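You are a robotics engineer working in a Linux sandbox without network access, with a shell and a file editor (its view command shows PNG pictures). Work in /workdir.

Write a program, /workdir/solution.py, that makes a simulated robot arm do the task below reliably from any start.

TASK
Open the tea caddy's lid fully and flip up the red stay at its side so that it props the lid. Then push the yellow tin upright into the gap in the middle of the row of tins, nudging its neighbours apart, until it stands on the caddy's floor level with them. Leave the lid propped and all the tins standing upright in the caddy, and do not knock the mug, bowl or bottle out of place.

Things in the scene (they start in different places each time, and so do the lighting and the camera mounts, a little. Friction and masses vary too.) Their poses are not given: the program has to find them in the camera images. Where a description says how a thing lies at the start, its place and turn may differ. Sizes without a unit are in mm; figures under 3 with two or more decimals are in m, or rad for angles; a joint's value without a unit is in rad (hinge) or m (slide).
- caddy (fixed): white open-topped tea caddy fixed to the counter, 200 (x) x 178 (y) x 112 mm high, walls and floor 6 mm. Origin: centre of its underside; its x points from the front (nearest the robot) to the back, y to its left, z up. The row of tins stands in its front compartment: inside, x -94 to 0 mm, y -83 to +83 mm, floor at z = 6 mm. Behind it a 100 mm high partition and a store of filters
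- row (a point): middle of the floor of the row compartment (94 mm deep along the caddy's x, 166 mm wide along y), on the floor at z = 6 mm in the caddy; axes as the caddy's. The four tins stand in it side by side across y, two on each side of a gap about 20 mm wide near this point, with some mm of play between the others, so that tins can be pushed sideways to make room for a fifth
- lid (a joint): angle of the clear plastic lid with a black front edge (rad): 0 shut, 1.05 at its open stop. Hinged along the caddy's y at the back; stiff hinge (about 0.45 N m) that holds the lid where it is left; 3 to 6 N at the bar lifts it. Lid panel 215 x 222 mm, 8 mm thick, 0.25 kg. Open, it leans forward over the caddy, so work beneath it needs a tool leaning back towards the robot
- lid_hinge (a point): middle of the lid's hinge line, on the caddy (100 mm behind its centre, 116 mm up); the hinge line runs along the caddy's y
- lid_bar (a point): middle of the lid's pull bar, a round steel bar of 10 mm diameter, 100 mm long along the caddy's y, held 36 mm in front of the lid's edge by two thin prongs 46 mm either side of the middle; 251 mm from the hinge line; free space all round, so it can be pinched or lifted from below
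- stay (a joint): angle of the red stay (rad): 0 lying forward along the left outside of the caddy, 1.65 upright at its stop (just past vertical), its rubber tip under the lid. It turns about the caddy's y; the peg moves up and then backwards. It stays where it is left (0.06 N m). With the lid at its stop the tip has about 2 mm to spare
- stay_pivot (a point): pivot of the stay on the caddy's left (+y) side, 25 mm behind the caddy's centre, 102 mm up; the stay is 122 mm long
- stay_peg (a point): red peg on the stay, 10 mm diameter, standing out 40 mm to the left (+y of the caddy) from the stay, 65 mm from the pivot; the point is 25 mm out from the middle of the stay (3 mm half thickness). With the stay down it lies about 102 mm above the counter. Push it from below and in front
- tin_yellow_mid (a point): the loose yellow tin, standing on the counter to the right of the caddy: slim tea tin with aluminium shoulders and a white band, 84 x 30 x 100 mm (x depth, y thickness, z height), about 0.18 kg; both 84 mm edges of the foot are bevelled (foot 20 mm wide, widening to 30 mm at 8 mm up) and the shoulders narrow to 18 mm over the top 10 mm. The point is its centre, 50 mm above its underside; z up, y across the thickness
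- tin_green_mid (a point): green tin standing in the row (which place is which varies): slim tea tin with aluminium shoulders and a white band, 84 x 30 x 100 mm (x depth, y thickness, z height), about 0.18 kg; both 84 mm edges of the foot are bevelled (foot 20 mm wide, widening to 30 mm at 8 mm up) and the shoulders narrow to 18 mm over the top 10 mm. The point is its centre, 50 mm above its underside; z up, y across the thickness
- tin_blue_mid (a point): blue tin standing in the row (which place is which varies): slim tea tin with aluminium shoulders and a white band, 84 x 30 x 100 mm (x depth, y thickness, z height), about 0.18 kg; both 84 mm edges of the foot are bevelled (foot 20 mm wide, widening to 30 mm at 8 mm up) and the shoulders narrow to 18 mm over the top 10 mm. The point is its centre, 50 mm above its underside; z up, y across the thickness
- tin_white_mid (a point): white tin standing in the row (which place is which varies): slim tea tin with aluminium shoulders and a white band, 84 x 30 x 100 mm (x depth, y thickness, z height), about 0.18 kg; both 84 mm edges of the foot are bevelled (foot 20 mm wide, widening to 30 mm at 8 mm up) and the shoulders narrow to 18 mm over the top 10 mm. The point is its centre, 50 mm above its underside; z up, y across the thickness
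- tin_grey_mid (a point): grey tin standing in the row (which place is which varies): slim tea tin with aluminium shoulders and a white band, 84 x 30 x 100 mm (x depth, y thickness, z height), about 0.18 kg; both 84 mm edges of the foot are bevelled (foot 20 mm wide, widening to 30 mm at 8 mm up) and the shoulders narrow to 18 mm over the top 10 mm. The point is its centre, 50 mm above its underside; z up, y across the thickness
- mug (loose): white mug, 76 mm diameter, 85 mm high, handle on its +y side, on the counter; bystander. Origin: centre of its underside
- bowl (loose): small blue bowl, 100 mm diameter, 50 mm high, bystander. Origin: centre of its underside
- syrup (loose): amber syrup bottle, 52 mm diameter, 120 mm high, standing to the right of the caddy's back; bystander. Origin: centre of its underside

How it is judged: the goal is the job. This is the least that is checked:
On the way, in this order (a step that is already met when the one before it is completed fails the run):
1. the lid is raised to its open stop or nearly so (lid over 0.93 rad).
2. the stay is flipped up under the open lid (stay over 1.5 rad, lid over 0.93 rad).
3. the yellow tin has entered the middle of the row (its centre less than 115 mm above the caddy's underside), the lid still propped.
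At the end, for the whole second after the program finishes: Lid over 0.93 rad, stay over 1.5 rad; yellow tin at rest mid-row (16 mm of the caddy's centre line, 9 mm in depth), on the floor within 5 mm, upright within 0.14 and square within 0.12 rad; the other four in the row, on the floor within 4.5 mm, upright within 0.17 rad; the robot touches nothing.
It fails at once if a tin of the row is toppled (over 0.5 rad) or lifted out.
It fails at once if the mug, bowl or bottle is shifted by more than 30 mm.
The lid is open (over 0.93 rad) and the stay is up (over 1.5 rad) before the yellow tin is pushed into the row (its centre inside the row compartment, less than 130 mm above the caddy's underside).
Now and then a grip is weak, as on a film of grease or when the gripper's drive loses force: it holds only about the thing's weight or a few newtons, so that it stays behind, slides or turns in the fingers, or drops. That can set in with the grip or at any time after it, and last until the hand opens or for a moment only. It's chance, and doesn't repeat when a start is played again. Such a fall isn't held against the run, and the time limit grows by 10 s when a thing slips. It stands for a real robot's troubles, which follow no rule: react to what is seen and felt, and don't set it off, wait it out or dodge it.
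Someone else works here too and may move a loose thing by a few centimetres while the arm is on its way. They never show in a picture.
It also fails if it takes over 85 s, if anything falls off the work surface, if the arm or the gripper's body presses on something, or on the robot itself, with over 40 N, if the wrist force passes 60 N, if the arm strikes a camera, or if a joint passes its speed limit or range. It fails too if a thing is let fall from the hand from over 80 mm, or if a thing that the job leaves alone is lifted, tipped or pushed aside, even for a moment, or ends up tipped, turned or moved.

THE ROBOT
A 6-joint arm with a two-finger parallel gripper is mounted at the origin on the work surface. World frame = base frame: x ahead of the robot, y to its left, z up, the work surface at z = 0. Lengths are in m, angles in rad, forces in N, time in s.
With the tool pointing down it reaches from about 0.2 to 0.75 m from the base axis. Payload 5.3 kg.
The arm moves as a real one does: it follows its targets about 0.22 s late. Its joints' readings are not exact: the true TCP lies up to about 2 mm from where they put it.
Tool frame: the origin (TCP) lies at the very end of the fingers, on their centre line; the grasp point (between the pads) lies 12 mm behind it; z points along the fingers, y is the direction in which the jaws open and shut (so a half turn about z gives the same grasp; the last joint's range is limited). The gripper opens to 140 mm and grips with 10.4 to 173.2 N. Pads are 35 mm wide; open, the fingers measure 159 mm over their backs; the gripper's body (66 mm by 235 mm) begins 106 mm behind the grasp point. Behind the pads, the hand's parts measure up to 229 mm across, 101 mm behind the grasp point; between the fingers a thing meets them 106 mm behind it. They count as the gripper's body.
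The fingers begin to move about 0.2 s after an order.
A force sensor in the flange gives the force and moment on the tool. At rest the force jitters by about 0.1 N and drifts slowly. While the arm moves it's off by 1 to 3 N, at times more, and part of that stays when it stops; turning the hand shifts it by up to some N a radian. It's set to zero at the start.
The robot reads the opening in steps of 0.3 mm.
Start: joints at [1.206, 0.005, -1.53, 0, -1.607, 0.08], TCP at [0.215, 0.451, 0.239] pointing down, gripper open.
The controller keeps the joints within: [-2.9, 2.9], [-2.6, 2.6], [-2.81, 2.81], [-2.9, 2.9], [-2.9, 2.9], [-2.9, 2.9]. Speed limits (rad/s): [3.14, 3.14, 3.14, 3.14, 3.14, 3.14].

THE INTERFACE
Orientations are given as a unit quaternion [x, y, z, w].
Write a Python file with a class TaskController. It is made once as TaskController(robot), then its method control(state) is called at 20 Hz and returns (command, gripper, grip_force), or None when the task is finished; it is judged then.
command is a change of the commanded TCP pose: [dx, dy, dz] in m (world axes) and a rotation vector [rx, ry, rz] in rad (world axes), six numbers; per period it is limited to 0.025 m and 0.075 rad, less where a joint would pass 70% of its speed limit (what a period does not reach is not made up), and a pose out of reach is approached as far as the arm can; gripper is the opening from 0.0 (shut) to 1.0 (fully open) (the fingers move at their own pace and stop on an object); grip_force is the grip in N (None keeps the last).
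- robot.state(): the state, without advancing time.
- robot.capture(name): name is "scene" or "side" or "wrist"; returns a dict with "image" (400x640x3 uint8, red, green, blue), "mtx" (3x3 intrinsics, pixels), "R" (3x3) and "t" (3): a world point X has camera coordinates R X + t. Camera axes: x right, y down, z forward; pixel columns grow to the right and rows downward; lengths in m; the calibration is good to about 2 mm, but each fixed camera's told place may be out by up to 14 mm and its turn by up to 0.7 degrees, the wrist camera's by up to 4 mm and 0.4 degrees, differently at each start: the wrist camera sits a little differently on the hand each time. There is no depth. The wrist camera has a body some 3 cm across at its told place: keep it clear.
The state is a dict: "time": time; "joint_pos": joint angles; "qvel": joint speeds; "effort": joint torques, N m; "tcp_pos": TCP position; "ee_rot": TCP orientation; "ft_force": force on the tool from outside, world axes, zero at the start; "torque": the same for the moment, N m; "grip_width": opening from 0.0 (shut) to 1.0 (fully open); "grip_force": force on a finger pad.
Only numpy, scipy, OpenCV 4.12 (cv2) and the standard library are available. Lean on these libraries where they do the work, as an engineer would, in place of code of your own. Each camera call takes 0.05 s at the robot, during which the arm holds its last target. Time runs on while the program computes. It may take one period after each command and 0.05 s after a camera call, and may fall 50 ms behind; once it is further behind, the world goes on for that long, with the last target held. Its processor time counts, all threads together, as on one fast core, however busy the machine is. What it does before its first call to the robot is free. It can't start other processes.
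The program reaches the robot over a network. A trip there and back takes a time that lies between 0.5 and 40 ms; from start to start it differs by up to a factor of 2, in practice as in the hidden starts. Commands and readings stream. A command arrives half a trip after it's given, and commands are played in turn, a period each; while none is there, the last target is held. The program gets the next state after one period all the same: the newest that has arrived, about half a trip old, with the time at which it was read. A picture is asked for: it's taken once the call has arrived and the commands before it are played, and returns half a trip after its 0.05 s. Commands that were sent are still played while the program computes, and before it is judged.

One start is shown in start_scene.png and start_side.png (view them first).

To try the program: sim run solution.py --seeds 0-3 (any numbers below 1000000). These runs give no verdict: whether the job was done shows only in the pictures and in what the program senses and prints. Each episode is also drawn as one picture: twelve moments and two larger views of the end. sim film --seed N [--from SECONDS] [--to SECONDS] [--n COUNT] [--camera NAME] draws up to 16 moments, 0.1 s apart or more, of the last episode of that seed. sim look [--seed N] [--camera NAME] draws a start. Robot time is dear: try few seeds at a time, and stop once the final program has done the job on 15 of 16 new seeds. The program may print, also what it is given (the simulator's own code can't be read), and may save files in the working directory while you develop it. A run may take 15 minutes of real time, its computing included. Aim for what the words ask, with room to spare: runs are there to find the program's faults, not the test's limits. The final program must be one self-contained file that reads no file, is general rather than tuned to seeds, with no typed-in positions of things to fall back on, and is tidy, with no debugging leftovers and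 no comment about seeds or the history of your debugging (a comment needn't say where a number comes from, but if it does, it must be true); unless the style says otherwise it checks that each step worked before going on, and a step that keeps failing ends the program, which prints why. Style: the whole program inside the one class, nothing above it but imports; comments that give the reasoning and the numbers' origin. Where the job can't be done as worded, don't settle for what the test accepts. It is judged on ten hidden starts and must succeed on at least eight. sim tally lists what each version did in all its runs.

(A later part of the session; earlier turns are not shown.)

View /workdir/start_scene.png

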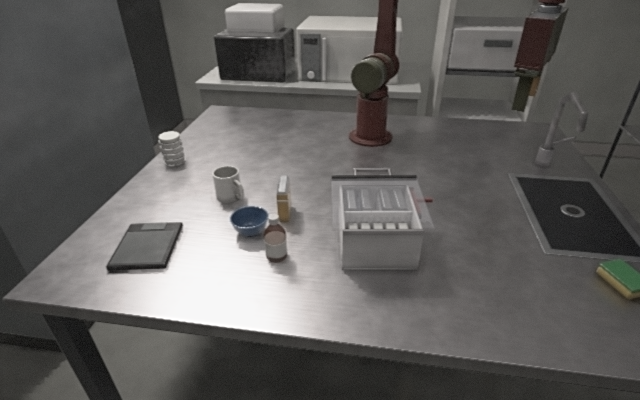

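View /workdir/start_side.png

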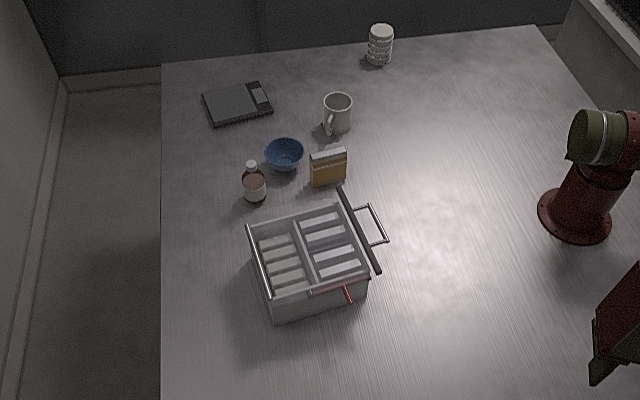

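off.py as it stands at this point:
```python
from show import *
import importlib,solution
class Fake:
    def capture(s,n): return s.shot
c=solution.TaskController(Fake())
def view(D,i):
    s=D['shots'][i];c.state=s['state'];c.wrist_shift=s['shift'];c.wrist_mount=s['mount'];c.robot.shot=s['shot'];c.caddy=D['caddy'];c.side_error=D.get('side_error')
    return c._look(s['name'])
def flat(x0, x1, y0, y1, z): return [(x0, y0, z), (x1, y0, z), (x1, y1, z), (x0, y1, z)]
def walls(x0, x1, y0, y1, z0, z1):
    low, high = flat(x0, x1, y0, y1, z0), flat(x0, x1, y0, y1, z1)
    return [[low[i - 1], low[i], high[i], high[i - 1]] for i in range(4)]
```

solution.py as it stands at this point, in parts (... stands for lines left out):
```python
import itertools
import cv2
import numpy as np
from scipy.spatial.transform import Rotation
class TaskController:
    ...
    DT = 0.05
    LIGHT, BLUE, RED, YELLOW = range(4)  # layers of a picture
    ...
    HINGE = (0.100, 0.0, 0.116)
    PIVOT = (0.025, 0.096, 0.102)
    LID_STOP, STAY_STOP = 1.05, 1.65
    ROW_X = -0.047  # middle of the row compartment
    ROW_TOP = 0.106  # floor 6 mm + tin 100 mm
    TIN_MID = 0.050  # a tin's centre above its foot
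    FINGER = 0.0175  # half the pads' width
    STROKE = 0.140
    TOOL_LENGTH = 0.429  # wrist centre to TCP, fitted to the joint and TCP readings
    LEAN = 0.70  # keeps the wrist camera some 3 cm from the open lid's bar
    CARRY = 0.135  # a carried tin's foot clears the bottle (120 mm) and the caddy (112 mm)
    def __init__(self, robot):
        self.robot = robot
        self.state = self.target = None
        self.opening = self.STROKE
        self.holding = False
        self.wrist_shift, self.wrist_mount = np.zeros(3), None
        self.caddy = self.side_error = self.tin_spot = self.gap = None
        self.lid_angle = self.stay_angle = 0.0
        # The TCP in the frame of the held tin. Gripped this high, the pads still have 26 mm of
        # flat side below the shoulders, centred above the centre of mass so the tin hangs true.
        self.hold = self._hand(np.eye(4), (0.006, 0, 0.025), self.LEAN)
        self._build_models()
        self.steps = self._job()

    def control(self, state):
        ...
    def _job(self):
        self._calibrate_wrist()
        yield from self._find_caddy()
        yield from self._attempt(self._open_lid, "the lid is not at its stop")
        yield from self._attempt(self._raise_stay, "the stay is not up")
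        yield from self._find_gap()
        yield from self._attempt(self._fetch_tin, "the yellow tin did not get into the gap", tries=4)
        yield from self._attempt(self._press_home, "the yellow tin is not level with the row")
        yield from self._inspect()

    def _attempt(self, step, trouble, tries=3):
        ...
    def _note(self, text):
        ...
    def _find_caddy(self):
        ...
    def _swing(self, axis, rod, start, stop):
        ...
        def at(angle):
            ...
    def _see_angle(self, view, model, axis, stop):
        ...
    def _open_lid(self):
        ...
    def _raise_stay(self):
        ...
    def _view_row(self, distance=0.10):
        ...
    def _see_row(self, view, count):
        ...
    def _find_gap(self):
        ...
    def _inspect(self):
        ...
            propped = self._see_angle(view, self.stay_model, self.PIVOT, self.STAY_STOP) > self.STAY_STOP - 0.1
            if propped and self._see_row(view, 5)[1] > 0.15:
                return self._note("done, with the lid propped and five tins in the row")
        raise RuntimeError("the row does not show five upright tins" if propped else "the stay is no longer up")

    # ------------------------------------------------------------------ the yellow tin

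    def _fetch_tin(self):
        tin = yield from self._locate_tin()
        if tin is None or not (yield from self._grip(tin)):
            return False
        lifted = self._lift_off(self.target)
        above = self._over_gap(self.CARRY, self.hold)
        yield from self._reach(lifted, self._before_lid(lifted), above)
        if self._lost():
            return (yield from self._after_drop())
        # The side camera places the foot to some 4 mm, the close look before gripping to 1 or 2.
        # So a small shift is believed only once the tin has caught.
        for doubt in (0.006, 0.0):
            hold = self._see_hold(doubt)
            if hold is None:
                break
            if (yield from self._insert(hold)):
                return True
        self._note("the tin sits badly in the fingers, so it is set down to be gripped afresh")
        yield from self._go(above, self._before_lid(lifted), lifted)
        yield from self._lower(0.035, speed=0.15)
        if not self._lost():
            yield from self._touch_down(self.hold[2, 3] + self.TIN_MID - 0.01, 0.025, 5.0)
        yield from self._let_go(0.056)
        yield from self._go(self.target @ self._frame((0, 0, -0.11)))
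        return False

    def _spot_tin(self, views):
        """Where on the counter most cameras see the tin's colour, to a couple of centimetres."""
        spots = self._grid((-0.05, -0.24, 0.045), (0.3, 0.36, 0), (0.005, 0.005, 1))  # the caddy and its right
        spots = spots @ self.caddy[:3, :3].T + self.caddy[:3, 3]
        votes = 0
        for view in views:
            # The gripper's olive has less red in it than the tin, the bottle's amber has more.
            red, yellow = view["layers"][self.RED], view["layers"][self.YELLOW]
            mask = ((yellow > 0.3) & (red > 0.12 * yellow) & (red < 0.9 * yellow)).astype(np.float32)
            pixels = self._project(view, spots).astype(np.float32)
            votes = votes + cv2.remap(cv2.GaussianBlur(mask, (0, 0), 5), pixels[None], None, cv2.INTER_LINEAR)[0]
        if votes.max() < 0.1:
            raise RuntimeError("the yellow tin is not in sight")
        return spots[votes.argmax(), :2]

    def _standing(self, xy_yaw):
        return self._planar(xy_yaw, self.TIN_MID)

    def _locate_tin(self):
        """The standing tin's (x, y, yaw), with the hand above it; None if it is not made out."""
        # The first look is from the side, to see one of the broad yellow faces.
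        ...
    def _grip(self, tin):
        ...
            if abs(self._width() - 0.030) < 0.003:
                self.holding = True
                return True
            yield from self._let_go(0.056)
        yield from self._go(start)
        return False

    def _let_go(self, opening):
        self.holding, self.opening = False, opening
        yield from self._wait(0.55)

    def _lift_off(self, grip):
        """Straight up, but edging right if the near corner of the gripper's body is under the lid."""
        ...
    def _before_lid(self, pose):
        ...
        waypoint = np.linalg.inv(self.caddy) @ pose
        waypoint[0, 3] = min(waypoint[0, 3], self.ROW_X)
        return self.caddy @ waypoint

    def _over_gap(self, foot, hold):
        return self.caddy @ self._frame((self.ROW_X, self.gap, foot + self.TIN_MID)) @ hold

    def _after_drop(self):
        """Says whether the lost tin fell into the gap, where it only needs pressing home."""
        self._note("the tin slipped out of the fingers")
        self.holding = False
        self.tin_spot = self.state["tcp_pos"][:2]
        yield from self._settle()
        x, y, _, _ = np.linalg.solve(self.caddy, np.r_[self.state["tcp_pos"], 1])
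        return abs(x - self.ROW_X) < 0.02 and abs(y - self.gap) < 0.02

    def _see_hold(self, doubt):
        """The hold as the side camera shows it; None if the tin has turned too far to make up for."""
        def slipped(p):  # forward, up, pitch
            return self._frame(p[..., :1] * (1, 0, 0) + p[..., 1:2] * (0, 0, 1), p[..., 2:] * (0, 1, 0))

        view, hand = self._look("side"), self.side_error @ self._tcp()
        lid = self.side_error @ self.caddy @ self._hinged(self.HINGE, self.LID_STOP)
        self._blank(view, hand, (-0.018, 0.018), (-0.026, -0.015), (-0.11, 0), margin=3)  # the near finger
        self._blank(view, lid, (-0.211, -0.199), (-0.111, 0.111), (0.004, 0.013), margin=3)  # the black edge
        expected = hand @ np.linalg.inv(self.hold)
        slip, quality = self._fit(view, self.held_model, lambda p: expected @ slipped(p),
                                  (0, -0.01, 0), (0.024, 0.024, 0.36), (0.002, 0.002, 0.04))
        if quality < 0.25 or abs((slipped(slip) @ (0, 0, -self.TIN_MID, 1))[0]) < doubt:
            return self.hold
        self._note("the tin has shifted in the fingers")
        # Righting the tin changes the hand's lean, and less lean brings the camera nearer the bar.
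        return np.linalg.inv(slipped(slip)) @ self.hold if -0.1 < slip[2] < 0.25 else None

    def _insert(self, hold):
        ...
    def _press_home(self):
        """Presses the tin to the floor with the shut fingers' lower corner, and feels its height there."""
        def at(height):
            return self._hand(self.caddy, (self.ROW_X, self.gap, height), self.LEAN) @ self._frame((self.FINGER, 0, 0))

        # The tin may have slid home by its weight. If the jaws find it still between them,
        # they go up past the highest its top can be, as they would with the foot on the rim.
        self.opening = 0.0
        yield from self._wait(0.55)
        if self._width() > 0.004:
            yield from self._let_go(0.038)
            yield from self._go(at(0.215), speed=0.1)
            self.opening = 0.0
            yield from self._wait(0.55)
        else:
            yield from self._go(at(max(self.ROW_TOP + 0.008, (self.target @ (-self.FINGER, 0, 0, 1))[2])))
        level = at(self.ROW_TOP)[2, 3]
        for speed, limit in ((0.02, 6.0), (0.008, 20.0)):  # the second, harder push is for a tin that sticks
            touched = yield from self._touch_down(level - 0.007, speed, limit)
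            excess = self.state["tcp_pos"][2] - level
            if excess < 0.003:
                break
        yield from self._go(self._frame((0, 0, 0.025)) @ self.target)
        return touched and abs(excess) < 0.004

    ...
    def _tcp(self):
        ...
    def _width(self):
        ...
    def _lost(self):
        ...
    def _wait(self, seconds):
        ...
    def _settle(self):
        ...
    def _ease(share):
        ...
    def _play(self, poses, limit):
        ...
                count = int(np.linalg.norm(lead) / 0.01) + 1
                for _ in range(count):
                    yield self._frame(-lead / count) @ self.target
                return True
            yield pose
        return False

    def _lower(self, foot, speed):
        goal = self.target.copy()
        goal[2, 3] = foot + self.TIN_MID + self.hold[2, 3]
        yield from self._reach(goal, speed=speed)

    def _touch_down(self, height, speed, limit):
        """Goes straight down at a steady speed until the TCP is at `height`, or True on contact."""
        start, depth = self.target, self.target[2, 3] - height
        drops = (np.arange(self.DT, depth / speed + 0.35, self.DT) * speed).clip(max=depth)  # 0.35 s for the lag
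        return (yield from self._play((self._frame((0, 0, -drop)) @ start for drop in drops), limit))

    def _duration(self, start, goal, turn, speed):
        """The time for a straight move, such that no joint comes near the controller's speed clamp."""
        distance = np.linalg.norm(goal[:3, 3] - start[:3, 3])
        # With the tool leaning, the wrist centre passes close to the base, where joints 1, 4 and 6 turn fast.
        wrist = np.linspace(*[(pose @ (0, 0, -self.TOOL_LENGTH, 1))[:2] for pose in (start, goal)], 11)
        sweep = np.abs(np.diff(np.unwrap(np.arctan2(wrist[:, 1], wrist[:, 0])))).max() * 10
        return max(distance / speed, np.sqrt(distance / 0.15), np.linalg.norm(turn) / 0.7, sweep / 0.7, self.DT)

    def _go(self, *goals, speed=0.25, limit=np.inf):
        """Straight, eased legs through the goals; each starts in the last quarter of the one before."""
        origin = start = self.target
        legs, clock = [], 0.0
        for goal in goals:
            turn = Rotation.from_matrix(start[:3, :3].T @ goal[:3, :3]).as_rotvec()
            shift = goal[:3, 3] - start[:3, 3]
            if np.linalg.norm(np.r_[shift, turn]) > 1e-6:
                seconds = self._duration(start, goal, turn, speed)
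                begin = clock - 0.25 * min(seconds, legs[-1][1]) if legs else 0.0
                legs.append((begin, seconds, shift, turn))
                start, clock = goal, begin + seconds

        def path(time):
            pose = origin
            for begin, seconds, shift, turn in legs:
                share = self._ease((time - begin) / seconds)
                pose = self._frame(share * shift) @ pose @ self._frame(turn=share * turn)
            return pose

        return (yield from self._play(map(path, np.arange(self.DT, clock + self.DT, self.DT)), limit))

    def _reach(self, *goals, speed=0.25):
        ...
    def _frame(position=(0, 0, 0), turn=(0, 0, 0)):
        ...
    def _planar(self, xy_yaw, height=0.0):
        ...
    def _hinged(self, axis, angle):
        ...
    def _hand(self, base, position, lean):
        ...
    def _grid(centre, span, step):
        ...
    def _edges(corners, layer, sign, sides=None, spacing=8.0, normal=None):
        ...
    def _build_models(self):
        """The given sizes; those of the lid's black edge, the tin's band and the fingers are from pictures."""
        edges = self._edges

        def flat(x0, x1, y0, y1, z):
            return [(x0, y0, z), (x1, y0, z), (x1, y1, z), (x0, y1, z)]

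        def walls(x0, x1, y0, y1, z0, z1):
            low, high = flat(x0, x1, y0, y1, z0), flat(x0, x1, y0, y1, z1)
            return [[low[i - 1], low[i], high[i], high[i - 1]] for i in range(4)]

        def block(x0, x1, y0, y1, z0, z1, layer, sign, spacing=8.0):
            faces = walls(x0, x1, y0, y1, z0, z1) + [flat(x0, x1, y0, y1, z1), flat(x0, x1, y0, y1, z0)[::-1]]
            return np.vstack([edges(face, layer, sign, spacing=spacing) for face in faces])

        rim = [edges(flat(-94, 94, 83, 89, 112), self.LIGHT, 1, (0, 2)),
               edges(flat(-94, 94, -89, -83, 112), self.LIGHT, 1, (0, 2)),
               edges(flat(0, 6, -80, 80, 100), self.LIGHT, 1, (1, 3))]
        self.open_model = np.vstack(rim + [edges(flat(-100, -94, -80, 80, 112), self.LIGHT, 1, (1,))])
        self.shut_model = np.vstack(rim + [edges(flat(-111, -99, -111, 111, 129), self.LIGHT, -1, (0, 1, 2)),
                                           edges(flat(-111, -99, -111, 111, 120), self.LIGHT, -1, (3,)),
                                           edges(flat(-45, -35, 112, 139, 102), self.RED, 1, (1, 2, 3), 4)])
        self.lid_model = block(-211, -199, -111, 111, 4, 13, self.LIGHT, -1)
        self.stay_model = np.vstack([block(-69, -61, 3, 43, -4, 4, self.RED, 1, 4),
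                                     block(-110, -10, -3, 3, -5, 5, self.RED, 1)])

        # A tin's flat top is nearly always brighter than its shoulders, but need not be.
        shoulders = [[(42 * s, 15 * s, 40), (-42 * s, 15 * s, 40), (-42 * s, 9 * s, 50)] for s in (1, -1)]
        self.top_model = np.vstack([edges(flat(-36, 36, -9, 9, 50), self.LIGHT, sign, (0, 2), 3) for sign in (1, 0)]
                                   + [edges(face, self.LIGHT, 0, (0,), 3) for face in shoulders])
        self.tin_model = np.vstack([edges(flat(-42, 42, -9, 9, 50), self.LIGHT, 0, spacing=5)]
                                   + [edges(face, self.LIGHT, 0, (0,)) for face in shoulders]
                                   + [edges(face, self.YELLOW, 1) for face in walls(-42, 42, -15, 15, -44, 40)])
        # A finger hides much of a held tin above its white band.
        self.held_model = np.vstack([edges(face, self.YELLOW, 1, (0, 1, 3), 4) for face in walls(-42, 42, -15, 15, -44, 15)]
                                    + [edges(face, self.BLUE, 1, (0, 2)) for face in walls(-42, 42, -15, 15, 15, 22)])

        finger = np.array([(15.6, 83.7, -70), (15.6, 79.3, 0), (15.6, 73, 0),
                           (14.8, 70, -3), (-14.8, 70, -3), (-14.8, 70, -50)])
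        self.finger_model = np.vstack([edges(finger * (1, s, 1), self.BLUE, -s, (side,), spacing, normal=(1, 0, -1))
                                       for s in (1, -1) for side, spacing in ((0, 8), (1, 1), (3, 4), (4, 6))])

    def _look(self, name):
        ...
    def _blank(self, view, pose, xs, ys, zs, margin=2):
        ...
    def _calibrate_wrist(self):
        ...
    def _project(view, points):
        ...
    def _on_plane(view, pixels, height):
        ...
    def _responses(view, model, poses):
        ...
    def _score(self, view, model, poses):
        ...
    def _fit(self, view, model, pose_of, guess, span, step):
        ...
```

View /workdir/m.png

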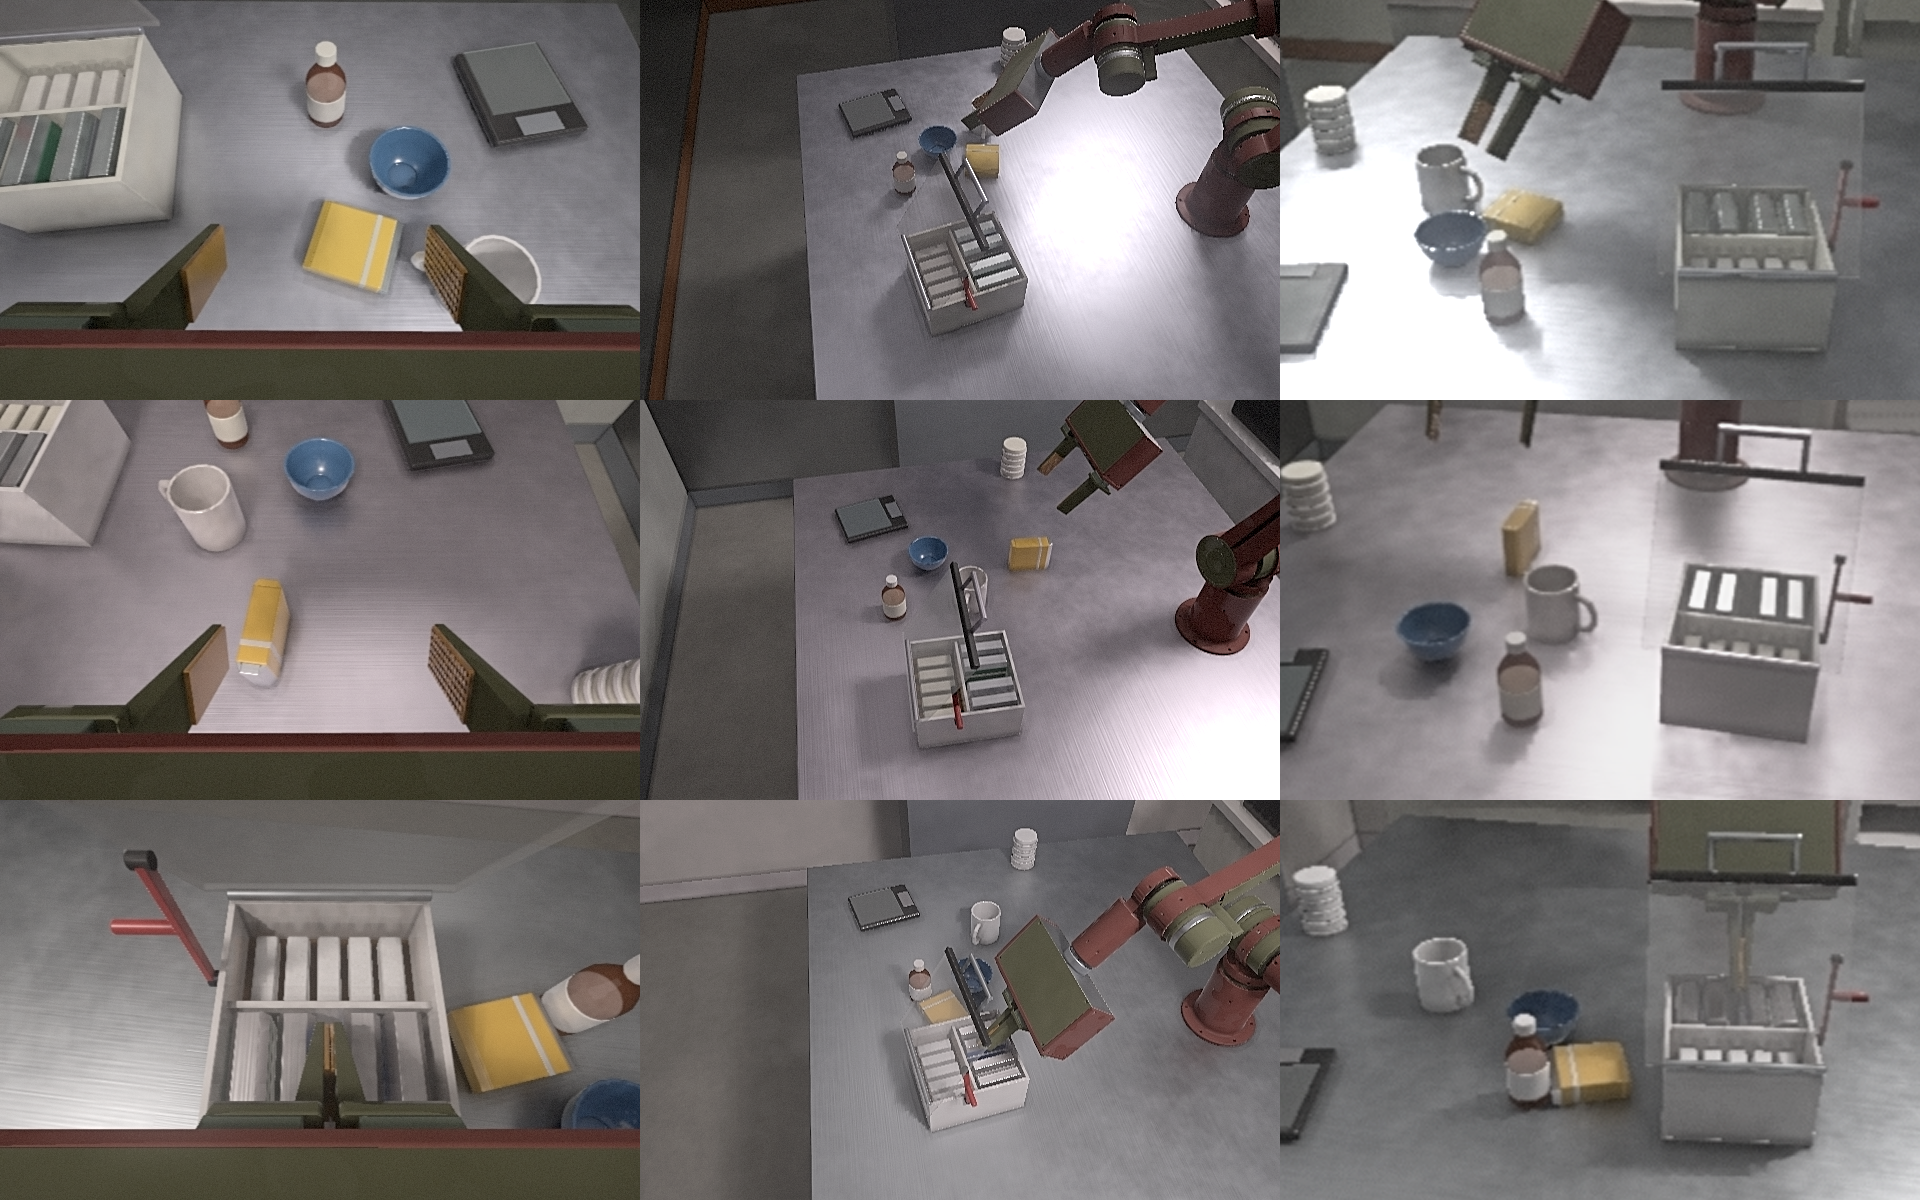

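```bash
cd /workdir; cat > t9.py <<'E'
from off import *
import time
E=c._edges
band=[E(f,c.BLUE,1,(0,2)) for f in walls(-42,42,-15,15,15,22)]
m=np.vstack([c.tin_model]+band)
up=lambda p:c._planar(p,.05)
edge=lambda p:c._planar(p,.042)@c._frame(turn=(0,-np.pi/2,0))
fl=lambda p:c._planar(p,.015)@c._frame(turn=(0,-np.pi/2,0))@c._frame(turn=(0,0,np.pi/2))
T=[]
for a,i in (('16160404',11),('16160404',17),('16218528',11),('16218528',14),('16287992',-3),('16061026',11),('159214',7),('158540',7),('156711',7)):
    D=load(a);i%=len(D['shots']);vs=[view(D,j) for j in (i+1,i+2,i)];spot=c._spot_tin(vs);v=vs[-1];out=[];t=time.process_time()
    for n,f,sp in (('up',up,1.6),('edge',edge,3.1),('flat',fl,3.1)):
        p,q=c._fit(v,m,f,np.r_[spot,0],(.04,.04,sp),(.004,.004,.1));s=c._score(v,m,f(p[None]))[0];out.append((s,n,p.round(3),round(q,2),f(p)))
    print(a,i,spot.round(3),[(round(float(o[0]),3),)+o[1:4] for o in out],round(time.process_time()-t,2))
    b=max(out,key=lambda o:o[0]);D['fits']=[(i,m,b[4],c._responses(v,m,b[4][None])[0],0)];T.append(tile(D,i,1))
cv2.imwrite('m.png',np.vstack([np.hstack(T[i:i+3]) for i in (0,3,6)]))
E
python3 t9.py
cat > ik.py <<'E'
import numpy as np
from scipy.spatial.transform import Rotation as Ro
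def fk(q):
    R=np.eye(3);Rs=[]
    for a,x in zip((2,1,1,2,1,2),q*[1,1,-1,1,-1,1]):
        R=R@Ro.from_rotvec(np.eye(3)[a]*x).as_matrix();Rs.append(R)
    T=np.eye(4);T[:3,:3]=R@np.diag([-1.,-1,1]);T[:3,3]=[0,0,.2521]+.0148*Rs[0][:,1]+.3975*Rs[1][:,2]+.4966*Rs[2][:,2]-.0548*Rs[3][:,1]+.4289*R[:,2];return T
def err(A,B): return np.r_[B[:3,3]-A[:3,3],Ro.from_matrix(B[:3,:3]@A[:3,:3].T).as_rotvec()]
def ik(q,T):
    A=fk(q);J=np.array([err(A,fk(q+1e-5*d))/1e-5 for d in np.eye(6)]).T
    for _ in range(3): q=q+np.linalg.solve(J,err(fk(q),T))
    return q
E
cat > t10.py <<'E'
from ik import *
import solution
c=solution.TaskController(None);c.state=dict(ft_force=np.zeros(3),grip_width=1)
def run(q,*g):
    Q=[q]
    for T in c._go(*g): c.target=T;Q.append(ik(Q[-1],T))
    Q=np.array(Q);print('   %.1fs'%(len(Q)*.05),Q[-1].round(2),'max',abs(Q).max(0).round(2),'q5<=%.2f'%Q[:,4].max(),'v',(abs(np.diff(Q,axis=0)).max()*20).round(2));return Q[-1]
for flip in (0,1):
    print('flip',flip);q=np.array([-.6,-.2,-1.8,0,-1.5,0]);c.target=fk(q)
    F=c._frame(turn=(0,0,np.pi*flip));h=c._hand(np.eye(4),(-.025,0,.012),.3)@F
    L=c._planar((.30,-.25,np.pi/2))
    q=run(q,c._frame((0,0,.135))@L@h)
    S=c._planar((.30,-.28,np.pi/2),.05)@c._frame(turn=(0,np.pi/2,0))@c._frame((0,0,-.015))@h
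    q=run(q,c._frame((0,0,.03))@S);q=run(q,S);q=run(q,S@c._frame((0,0,-.05)));q=run(q,c._frame((0,0,.11))@c.target);q0,t0=q,c.target
    for yaw in (0,-np.pi/2):
        q,c.target=q0,t0;print(' yaw',yaw)
        q=run(q,c._frame((0,0,.2))@L@h)
        q=run(q,c._hand(c._planar((.3,-.28,yaw)),(-.08,-.07,.19),.7));q=run(q,c._standing((.3,-.28,yaw))@c.hold);q=run(q,c._frame((0,0,.135))@c.target,c._standing((.55,.05,0))@c._frame((0,0,.135))@c.hold)
E
python3 t10.py
```

View /workdir/m.png

```text
16160404 11 [ 0.509 -0.261] [(0.189, 'up', array([ 0.529, -0.274,  1.294]), np.float64(0.39)), (0.208, 'edge', array([ 0.474, -0.261,  1.331]), np.float64(0.5)), (0.273, 'flat', array([ 0.498, -0.271,  1.281]), np.float64(0.65))] 5.6
16160404 17 [ 0.518 -0.25 ] [(0.097, 'up', array([ 0.511, -0.278,  1.288]), np.float64(0.21)), (0.175, 'edge', array([ 0.502, -0.294,  1.119]), np.float64(0.36)), (0.295, 'flat', array([ 0.498, -0.27 ,  1.25 ]), np.float64(0.87))] 5.93
16218528 11 [ 0.399 -0.271] [(0.082, 'up', array([ 0.436, -0.273,  0.069]), np.float64(0.22)), (0.133, 'edge', array([ 0.402, -0.24 ,  1.581]), np.float64(0.52)), (0.071, 'flat', array([ 0.437, -0.253,  1.406]), np.float64(0.14))] 4.72
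16218528 14 [ 0.384 -0.28 ] [(0.116, 'up', array([ 0.38 , -0.271, -0.044]), np.float64(0.19)), (0.279, 'edge', array([ 0.364, -0.272, -0.119]), np.float64(0.48)), (0.16, 'flat', array([ 0.385, -0.239,  1.475]), np.float64(0.32))] 4.39
16287992 11 [ 0.65  -0.083] [(0.151, 'up', array([ 0.635, -0.111,  0.325]), np.float64(0.26)), (0.213, 'edge', array([ 0.641, -0.102,  0.338]), np.float64(0.37)), (0.264, 'flat', array([ 0.629, -0.095, -1.262]), np.float64(0.45))] 4.95
16061026 11 [ 0.582 -0.29 ] [(0.299, 'up', array([ 0.617, -0.279,  0.256]), np.float64(0.48)), (0.15, 'edge', array([ 0.581, -0.253,  1.794]), np.float64(0.32)), (0.135, 'flat', array([ 0.589, -0.25 ,  1.819]), np.float64(0.26))] 4.85
159214 7 [ 0.536 -0.382] [(0.203, 'up', array([ 0.524, -0.382,  0.188]), np.float64(0.33)), (0.102, 'edge', array([ 0.492, -0.353,  1.85 ]), np.float64(0.21)), (0.1, 'flat', array([ 0.525, -0.345,  1.756]), np.float64(0.19))] 6.04
158540 7 [ 0.416 -0.432] [(0.231, 'up', array([ 0.452, -0.433,  0.019]), np.float64(0.37)), (0.134, 'edge', array([ 0.432, -0.408,  1.525]), np.float64(0.27)), (0.141, 'flat', array([ 0.452, -0.411,  1.606]), np.float64(0.27))] 4.53
156711 7 [ 0.467 -0.315] [(0.207, 'up', array([ 0.455, -0.344, -0.169]), np.float64(0.33)), (0.1, 'edge', array([ 0.46 , -0.343, -0.213]), np.float64(0.17)), (0.088, 'flat', array([ 0.458, -0.326,  1.369]), np.float64(0.15))] 5.64
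flip 0
   3.2s [-0.85  0.03 -1.71  0.2  -1.63 -2.43] max [0.86 0.22 1.83 0.22 1.63 2.43] q5<=-1.48 v 1.27
   2.6s [ 0.44  0.12 -2.53 -1.05 -1.5  -0.44] max [0.85 0.47 2.54 1.05 1.63 2.43] q5<=-1.27 v 1.52
   0.5s [ 0.44  0.22 -2.52 -1.06 -1.46 -0.37] max [0.44 0.22 2.53 1.06 1.5  0.44] q5<=-1.46 v 0.34
   0.7s [ 0.58  0.21 -2.46 -0.93 -1.54 -0.39] max [0.58 0.22 2.52 1.06 1.54 0.39] q5<=-1.46 v 0.39
   1.0s [ 0.58 -0.09 -2.45 -0.95 -1.73 -0.64] max [0.58 0.21 2.47 0.95 1.73 0.64] q5<=-1.54 v 0.56
 yaw 0
   2.8s [-0.85  0.01 -1.6   0.2  -1.76 -2.41] max [0.85 0.52 2.45 0.95 1.76 2.41] q5<=-1.46 v 1.28
   2.4s [-1.65 -0.34 -2.06  0.7  -1.51 -1.73] max [1.65 0.34 2.06 0.7  1.76 2.41] q5<=-1.51 v 0.57
   1.1s [-1.38 -0.45 -2.37  0.75 -1.18 -1.66] max [1.65 0.45 2.37 0.75 1.51 1.73] q5<=-1.18 v 0.5
   3.8s [ 0.31 -0.56 -2.27 -0.28 -0.78  0.44] max [1.38 0.88 2.37 0.75 1.41 1.66] q5<=-0.78 v 1.26
 yaw -1.5707963267948966
   2.8s [-0.85  0.01 -1.6   0.2  -1.76 -2.41] max [0.85 0.52 2.45 0.95 1.76 2.41] q5<=-1.46 v 1.28
   4.5s [ 0.44 -0.7  -2.41 -0.63 -1.74  2.01] max [1.11 1.29 2.56 0.69 1.76 2.41] q5<=-1.29 v 3.29
   1.1s [ 0.05 -0.38 -2.48 -0.76 -1.21  1.96] max [0.44 0.7  2.48 0.76 1.74 2.01] q5<=-1.21 v 0.82
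   3.1s [ 0.31 -0.56 -2.27 -0.28 -0.78  0.44] max [0.44 0.7  2.48 0.76 1.46 1.96] q5<=-0.78 v 1.1
flip 1
   1.6s [-0.85  0.03 -1.71  0.2  -1.63  0.71] max [0.85 0.2  1.8  0.2  1.63 0.71] q5<=-1.50 v 0.76
   2.6s [ 0.44  0.12 -2.53 -1.05 -1.5   2.7 ] max [0.85 0.47 2.54 1.05 1.63 2.7 ] q5<=-1.27 v 1.52
   0.5s [ 0.44  0.22 -2.52 -1.06 -1.46  2.78] max [0.44 0.22 2.53 1.06 1.5  2.78] q5<=-1.46 v 0.34
   0.7s [ 0.58  0.21 -2.46 -0.93 -1.54  2.76] max [0.58 0.22 2.52 1.06 1.54 2.78] q5<=-1.46 v 0.39
   1.0s [ 0.58 -0.09 -2.45 -0.95 -1.73  2.5 ] max [0.58 0.21 2.47 0.95 1.73 2.76] q5<=-1.54 v 0.56
 yaw 0
   2.8s [-0.85  0.01 -1.6   0.2  -1.76  0.73] max [0.85 0.52 2.45 0.95 1.76 2.5 ] q5<=-1.46 v 1.28
   2.7s [-1.65 -0.34 -2.06  0.7  -1.51 -1.73] max [1.65 0.48 2.07 0.7  1.76 1.73] q5<=-1.41 v 1.73
   1.1s [-1.38 -0.45 -2.37  0.75 -1.18 -1.66] max [1.65 0.45 2.37 0.75 1.51 1.73] q5<=-1.18 v 0.5
   3.8s [ 0.31 -0.56 -2.27 -0.28 -0.78  0.44] max [1.38 0.88 2.37 0.75 1.41 1.66] q5<=-0.78 v 1.26
 yaw -1.5707963267948966
   2.8s [-0.85  0.01 -1.6   0.2  -1.76  0.73] max [0.85 0.52 2.45 0.95 1.76 2.5 ] q5<=-1.46 v 1.28
   3.0s [ 0.44 -0.7  -2.41 -0.63 -1.74  2.01] max [0.85 0.71 2.41 0.63 1.76 2.01] q5<=-1.52 v 0.87
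   1.1s [ 0.05 -0.38 -2.48 -0.76 -1.21  1.96] max [0.44 0.7  2.48 0.76 1.74 2.01] q5<=-1.21 v 0.82
   3.1s [ 0.31 -0.56 -2.27 -0.28 -0.78  0.44] max [0.44 0.7  2.48 0.76 1.46 1.96] q5<=-0.78 v 1.1
```

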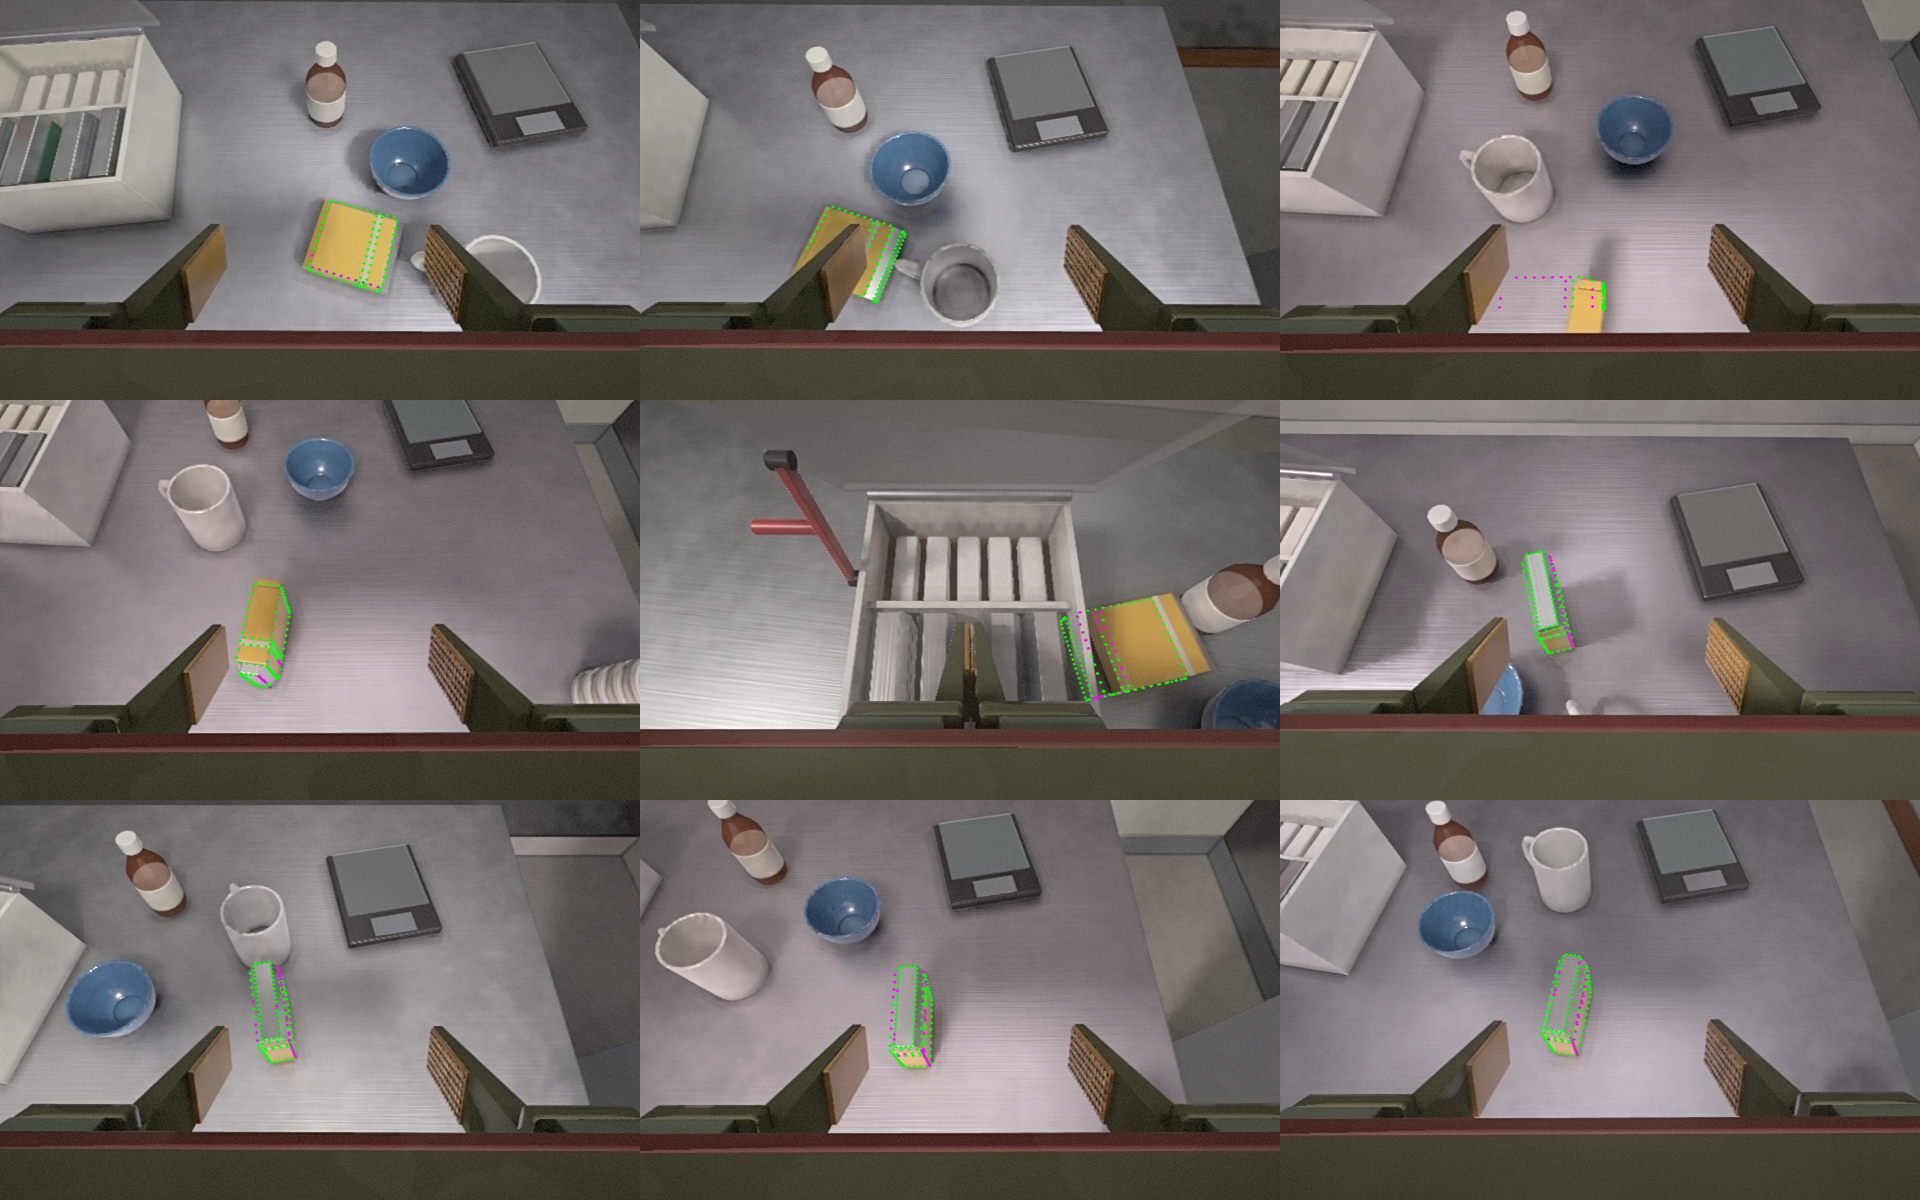

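```bash
cd /workdir; cp solution.py v2.py; cat > ed.py <<'E'
s=open('v2.py').read()
def rep(a,b):
    global s
    assert s.count(a)==1,(s.count(a),a); s=s.replace(a,b)
def between(a,b,new):
    global s
    i=s.index(a); j=s.index(b,i); s=s[:i]+new+s[j:]
rep("""        self.holding = False
        self.wrist_shift""","""        self.holding = self.dropped = False
        self.wrist_shift""")
between("        # The TCP in the frame of the held tin.","        self._build_models()",'''        # How the tin can rest, in a frame on the counter below its centre; fallen, its top points to -x.
        # With each: the tin's pose, the TCP's when gripping it and the width between the jaws.
        # Standing, the pads get 26 mm of flat side below the shoulders, above the centre of mass.
        # Fallen, it is gripped near its top, the hand leaning that way as far as the neighbours allow.
        over, here = self._frame(turn=(0, -np.pi / 2, 0)), np.eye(4)
        self.postures = {
            "standing": (self._frame((0, 0, self.TIN_MID)), self._hand(here, (0.006, 0, 0.075), self.LEAN), 0.030),
            "on edge": (self._frame((0, 0, 0.042)) @ over, self._hand(here, (-0.015, 0, 0.050), 0.35), 0.030),
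            "flat": (self._frame((0, 0, 0.015)) @ over @ self._frame(turn=(0, 0, np.pi / 2)),
                     self._hand(here, (-0.020, 0, 0.011), 0.35), 0.084)}
        self.hold = np.linalg.solve(*self.postures["standing"][:2])  # the TCP in the carried tin's frame
''')
rep("""        yield from self._attempt(self._fetch_tin, "the yellow tin did not get into the gap", tries=4)
        yield from self._attempt(self._press_home, "the yellow tin is not level with the row")
""","""        yield from self._attempt(self._place_tin, "the yellow tin is not in the row", tries=4)
""")
between("    def _fetch_tin(self):","    def _spot_tin(self",'''    def _place_tin(self):
        posture, place = yield from self._survey()
        if place is not None and posture != "standing":
            place = yield from self._stand_up(posture, place)
        if place is None or not (yield from self._pick("standing", place, self.postures["standing"][1])):
            return False
        return (yield from self._carry_in()) and (yield from self._press_home())

''')
between("    def _standing(self","    def _let_go(self",'''    def _see_tin(self, view, posture, guess, span, step):
        """The tin's (x, y, yaw) if it rests in this posture, the fit's quality and its total score."""
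        def pose_of(place):
            return self._planar(place) @ self.postures[posture][0]

        place, quality = self._fit(view, self.tin_model, pose_of, guess, span, step)
        return place, quality, self._score(view, self.tin_model, pose_of(place[None]))[0]

    def _survey(self):
        """The tin's posture and place, seen obliquely for its yellow faces; None if it is not made out."""
        self.opening = self.STROKE
        for _ in range(2):
            aim = self.tin_spot
            hover = self._hand(self._planar(np.r_[aim, 0]), (-0.10, -0.08, 0.18), self.LEAN)
            yield from self._reach(self._before_lid(hover))
            view = self._look("wrist")
            self.tin_spot = self._spot_tin([view, self._look("side"), self._look("scene")])
            if np.linalg.norm(self.tin_spot - aim) < 0.06:
                break
        guess = np.r_[self.tin_spot, 0]
        if self.dropped:  # it may lie any way; standing, it looks the same after half a turn
            fits = {name: self._see_tin(view, name, guess, (0.045, 0.045, 1.56 if name == "standing" else 3.12),
                                        (0.005, 0.005, 0.12)) for name in self.postures}
        else:
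            fits = {"standing": self._see_tin(view, "standing", guess, (0.048, 0.048, 0.72), (0.003, 0.003, 0.08))}
        posture = max(fits, key=lambda name: fits[name][2])
        place, quality, _ = fits[posture]
        return posture, place if quality > 0.22 else None

    def _pick(self, posture, place, grip):
        """Grips the tin, after looking from just above until two looks agree: someone may have moved it."""
        width = self.postures[posture][2]
        if posture == "standing":
            above = grip @ self._frame((0, 0, -0.075))
        else:
            above = self._frame((0, 0, self.CARRY - grip[2, 3])) @ grip
        self.opening = width + 0.022
        for _ in range(3):
            if posture != "standing" or abs(place[2]) > 0.8:
                self._check_room(self._planar(place) @ grip)
            yield from self._reach(self._planar(place) @ above)
            before = place
            place, quality, _ = self._see_tin(self._look("wrist"), posture, place,
                                              (0.045, 0.045, 0.24), (0.003, 0.003, 0.06))
            if quality < 0.3:
                return False
            self.tin_spot = place[:2]
            if np.linalg.norm((place - before) * (1, 1, 0.05)) < 0.005:
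                break
        else:
            return False

        start = self.target
        # The bystanders are not located, so the way down is felt; slowly, if the tin fell among them.
        if not (yield from self._go(self._planar(place) @ grip, speed=0.04 if self.dropped else 0.06, limit=7.0)):
            yield from self._settle()
            self.opening = 0.0
            yield from self._wait(0.6)
            if abs(self._width() - width) < 0.004:
                self.holding = True
                return True
            yield from self._let_go(width + 0.022)
        yield from self._go(start)
        return False

    def _check_room(self, hand):
        """Refuses a grip that would put the gripper's body or the camera over the caddy or its lid."""
        body = self._grid((0, 0, -0.14), (0.033, 0.12, 0.14), (0.033, 0.02, 0.035))
        hand = np.linalg.solve(self.caddy, hand)
        points = np.vstack([body, (0.115, 0, -0.21)]) @ hand[:3, :3].T + hand[:3, 3]
        if (np.abs(points[:, :2]) < (0.11, 0.12)).all(1).any():
            raise RuntimeError("the fallen tin lies too near the caddy to be gripped")

    def _stand_up(self, posture, place):
        """Stands a fallen tin on its foot. Returns its new place, or None if that failed."""
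        self._note(f"the tin lies {posture} and is stood up first")
        resting, grip, width = self.postures[posture]
        if np.cos(place[2]) < 0:  # the same grip half a turn round keeps the last joint within its range
            grip = grip @ self._frame(turn=(0, 0, np.pi))
        if not (yield from self._pick(posture, place, grip)):
            return None
        # Turning the tin upright lays the hand nearly flat. There is room for that only close to the
        # base, nearer than the things on the counter, with the forearm passing in front of the caddy.
        site = np.array([0.29, -0.32, np.pi / 2])
        level = self._frame((0, 0, self.CARRY)) @ self._planar(site) @ grip
        lifted = self._frame((0, 0, self.CARRY)) @ self.target
        across = self._frame(level[:3, 3] - lifted[:3, 3]) @ lifted
        upright = self._planar(site, self.TIN_MID) @ self._frame(turn=(0, np.pi / 2, 0))
        upright = upright @ self._frame(-resting[:3, 3]) @ grip
        yield from self._reach(lifted, across, level, self._frame((0, 0, 0.03)) @ upright)
        if not self._lost():
            yield from self._touch_down(upright[2, 3] - 0.012, 0.025, 5.0)
        lost = self._lost()
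        if lost:
            yield from self._after_drop()
        yield from self._let_go(width + 0.03)
        if posture == "flat":
            site[2] = 0.0  # it was held across its depth, so it now stands a quarter turn from the hand
        else:
            site[2] = -np.pi / 2
        back = self.target @ self._frame((0, 0, -0.06))
        raised = self._frame((0, 0, max(0.2 - back[2, 3], 0))) @ back
        down = self._hand(self._planar((*raised[:2, 3], -np.pi / 4)), (0, 0, raised[2, 3]), self.LEAN / 2)
        yield from self._go(back, raised, down)
        return None if lost else site

    def _carry_in(self):
        """Takes the gripped tin to the gap. True if it has gone in, False if it has to be picked again."""
        grip = self.target
        lifted, above = self._lift_off(grip), self._over_gap(self.CARRY, self.hold)
        yield from self._reach(lifted, self._before_lid(lifted), above)
        if self._lost():
            return (yield from self._after_drop())
        # The side camera places the foot to some 4 mm, the close look before gripping to 1 or 2.
        # So a small shift is believed only once the tin has caught.
        for doubt in (0.006, 0.0):
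            hold = self._see_hold(doubt)
            if hold is None:
                break
            if (yield from self._insert(hold)):
                return True
        self._note("the tin sits badly in the fingers, so it is set down to be gripped afresh")
        yield from self._reach(self._before_lid(lifted), lifted, self._frame((0, 0, 0.04)) @ grip)
        if not self._lost():
            yield from self._touch_down(grip[2, 3] - 0.01, 0.025, 5.0)
        if self._lost():
            return (yield from self._after_drop())
        yield from self._let_go(0.052)
        yield from self._go(self.target @ self._frame((0, 0, -0.11)))
        return False

''')
between("    def _after_drop(self):","    def _see_hold(",'''    def _after_drop(self):
        """Says whether the lost tin may have fallen into the gap, where it only needs pressing home."""
        self._note("the tin slipped out of the fingers")
        self.holding, self.dropped = False, True
        self.tin_spot = self.state["tcp_pos"][:2]
        x, y, _, _ = np.linalg.solve(self.caddy, np.r_[self.state["tcp_pos"], 1])
        yield from self._settle()
        return abs(x - self.ROW_X) < 0.02 and abs(y - self.gap) < 0.015

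''')
rep("""        yield from self._go(self._frame((0, 0, 0.025)) @ self.target)
        return touched and abs(excess) < 0.004
""","""        yield from self._go(self._frame((0, 0, 0.06)) @ self.target)
        if touched and excess > 0.004:
            raise RuntimeError(f"the yellow tin sticks {excess * 1000:.0f} mm above the row")
        self.dropped = self.dropped or not touched  # an empty gap: it fell elsewhere
        return touched
""")
rep("((0.02, 6.0), (0.008, 20.0)):  # the second, harder push is for a tin that sticks","((0.02, 6.0), (0.01, 15.0), (0.005, 25.0)):  # harder only for a tin that sticks")
between("    def _lower(self","    def _touch_down","")
between("    def _duration(self","    def _go(self",'''    def _duration(self, start, shift, turn, speed):
        """The time for a straight move, such that no joint comes near the controller's speed clamp."""
        # With the tool leaning, the wrist centre passes close to the base, where joints 1, 4 and 6 turn fast.
        shares = np.linspace(0, 1, 11)[:, None]
        wrist = self._frame(shares * shift) @ start @ self._frame(turn=shares * turn) @ (0, 0, -self.TOOL_LENGTH, 1)
        sweep = np.abs(np.diff(np.unwrap(np.arctan2(wrist[:, 1], wrist[:, 0])))).max() * 10
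        distance = np.linalg.norm(shift)
        return max(distance / speed, np.sqrt(distance / 0.15), np.linalg.norm(turn) / 0.8, sweep / 0.7, self.DT)

''')
rep("self._duration(start, goal, turn, speed)","self._duration(start, shift, turn, speed)")
between("        self.tin_model = ","        finger = np.array",'''        band = [edges(face, self.BLUE, 1, (0, 2)) for face in walls(-42, 42, -15, 15, 15, 22)]
        self.tin_model = np.vstack([edges(flat(-42, 42, -9, 9, 50), self.LIGHT, 0, spacing=5)] + band
                                   + [edges(face, self.LIGHT, 0, (0,)) for face in shoulders]
                                   + [edges(face, self.YELLOW, 1) for face in walls(-42, 42, -15, 15, -44, 40)])
        # A finger hides much of a held tin above its white band.
        self.held_model = np.vstack(band + [edges(face, self.YELLOW, 1, (0, 1, 3), 4)
                                            for face in walls(-42, 42, -15, 15, -44, 15)])

''')
open('solution.py','w').write(s)
E
python3 ed.py; cat > t11.py <<'E'
# dry run of the stand-up + re-pick through the fitted kinematics
from ik import *
import solution
class C(solution.TaskController):
    def _look(s,n): return None
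    def _see_tin(s,v,po,g,*a): s.w=s.postures[po][2]; return g,1,1
    def _note(s,t): pass
    def _see_hold(s,d): return s.hold
for po,pl in [(p,(x,y,a)) for p in ('flat','on edge') for x,y in ((.42,-.40),(.6,-.3)) for a in (-3,-1.6,-1.5,0,1.5,1.6)]:
    c=C(None);c.caddy=c._planar((.6,.06,0));c.gap=0;c.w=.03;c.dropped=True
    q=np.array([-1,-.3,-2,.6,-1.2,-1.]);H=c._hand(c._planar((pl[0],pl[1],0)),(-.1,-.08,.18),.7)
    A=fk(q);e=err(A,H)
    for u in np.linspace(0,1,30): q=ik(q,c._frame(u*e[:3])@c._frame(A[:3,3],u*e[3:])@c._frame(-A[:3,3])@A)
    c.target=H;Q=[q]
    def job():
        p=yield from c._stand_up(po,np.array(pl));yield from c._pick('standing',p,c.postures['standing'][1]);yield from c._carry_in()
    def st(): c.state=dict(ft_force=np.zeros(3),grip_width=max(c.opening,c.w)/.14,qvel=np.zeros(6),tcp_pos=c.target[:3,3],ee_rot=Ro.from_matrix(c.target[:3,:3]).as_quat(),time=0)
    st();step=0
    for T in job(): step=max(step,np.linalg.norm(err(c.target,T)[3:]));c.target=T;st();Q.append(ik(Q[-1],T))
    Q=np.array(Q);v=abs(np.diff(Q,axis=0)).max(1)*20
    print(po,pl,'%.1fs'%(len(Q)*.05),'max',abs(Q).max(0).round(2),'q5<=%.2f'%Q[:,4].max(),'v %.2f at %.1f'%(v.max(),v.argmax()*.05),round(step,3))
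E
OMP_NUM_THREADS=1 python3 t11.py
```

```text
flat (0.42, -0.4, -3) 31.4s max [1.58 0.9  2.6  1.17 1.75 2.76] q5<=-0.57 v 2.05 at 18.9 0.063
flat (0.42, -0.4, -1.6) 33.6s max [1.58 0.9  2.6  1.17 1.75 2.76] q5<=-0.57 v 2.05 at 21.2 0.063
flat (0.42, -0.4, -1.5) 33.8s max [1.58 0.86 2.6  1.17 1.67 2.48] q5<=-0.57 v 2.99 at 0.9 0.063
flat (0.42, -0.4, 0) 31.0s max [1.58 0.86 2.6  1.17 1.67 2.5 ] q5<=-0.57 v 2.05 at 18.6 0.063
flat (0.42, -0.4, 1.5) 30.9s max [1.58 0.86 2.6  1.17 1.75 2.54] q5<=-0.57 v 2.05 at 18.5 0.063
flat (0.42, -0.4, 1.6) 30.7s max [1.58 0.9  2.6  1.17 1.78 2.76] q5<=-0.57 v 2.05 at 18.3 0.063
flat (0.6, -0.3, -3) 31.6s max [1.58 0.94 2.6  1.17 1.96 2.76] q5<=-0.57 v 2.05 at 19.2 0.063
flat (0.6, -0.3, -1.6) 34.1s max [1.58 0.9  2.6  1.17 1.75 2.76] q5<=-0.57 v 2.05 at 21.7 0.063
flat (0.6, -0.3, -1.5) 34.1s max [1.58 0.86 2.6  1.17 1.67 2.48] q5<=-0.57 v 2.92 at 0.8 0.063
flat (0.6, -0.3, 0) 31.4s max [1.58 0.86 2.6  1.17 1.67 2.5 ] q5<=-0.57 v 2.05 at 18.9 0.063
flat (0.6, -0.3, 1.5) 31.3s max [1.58 0.86 2.6  1.17 1.75 2.54] q5<=-0.57 v 2.05 at 18.9 0.063
flat (0.6, -0.3, 1.6) 31.2s max [1.58 0.9  2.6  1.17 1.8  2.76] q5<=-0.57 v 2.05 at 18.8 0.063
on edge (0.42, -0.4, -3) 28.6s max [1.43 0.9  2.59 1.14 1.82 2.77] q5<=-0.57 v 2.18 at 17.8 0.063
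on edge (0.42, -0.4, -1.6) 31.0s max [1.43 0.9  2.59 1.14 1.82 2.77] q5<=-0.57 v 2.18 at 20.2 0.063
on edge (0.42, -0.4, -1.5) 31.1s max [1.43 0.77 2.59 1.14 1.73 2.46] q5<=-0.57 v 2.97 at 0.9 0.063
on edge (0.42, -0.4, 0) 28.4s max [1.43 0.77 2.59 1.14 1.74 2.48] q5<=-0.57 v 2.18 at 17.6 0.063
on edge (0.42, -0.4, 1.5) 28.2s max [1.43 0.77 2.59 1.14 1.82 2.52] q5<=-0.57 v 2.18 at 17.4 0.063
on edge (0.42, -0.4, 1.6) 28.1s max [1.43 0.9  2.59 1.14 1.84 2.77] q5<=-0.57 v 2.18 at 17.2 0.063
on edge (0.6, -0.3, -3) 28.8s max [0.98 0.93 2.59 1.14 2.04 2.77] q5<=-0.57 v 2.18 at 18.0 0.063
on edge (0.6, -0.3, -1.6) 31.3s max [0.98 0.9  2.59 1.14 1.82 2.77] q5<=-0.57 v 2.18 at 20.5 0.063
on edge (0.6, -0.3, -1.5) 31.4s max [1.11 0.77 2.59 1.14 1.74 2.46] q5<=-0.57 v 2.91 at 0.8 0.063
on edge (0.6, -0.3, 0) 28.7s max [1.11 0.77 2.59 1.14 1.74 2.48] q5<=-0.57 v 2.18 at 17.9 0.063
on edge (0.6, -0.3, 1.5) 28.7s max [0.98 0.77 2.59 1.14 1.82 2.52] q5<=-0.57 v 2.18 at 17.9 0.063
on edge (0.6, -0.3, 1.6) 28.5s max [0.98 0.9  2.59 1.14 1.87 2.77] q5<=-0.57 v 2.18 at 17.7 0.063
```

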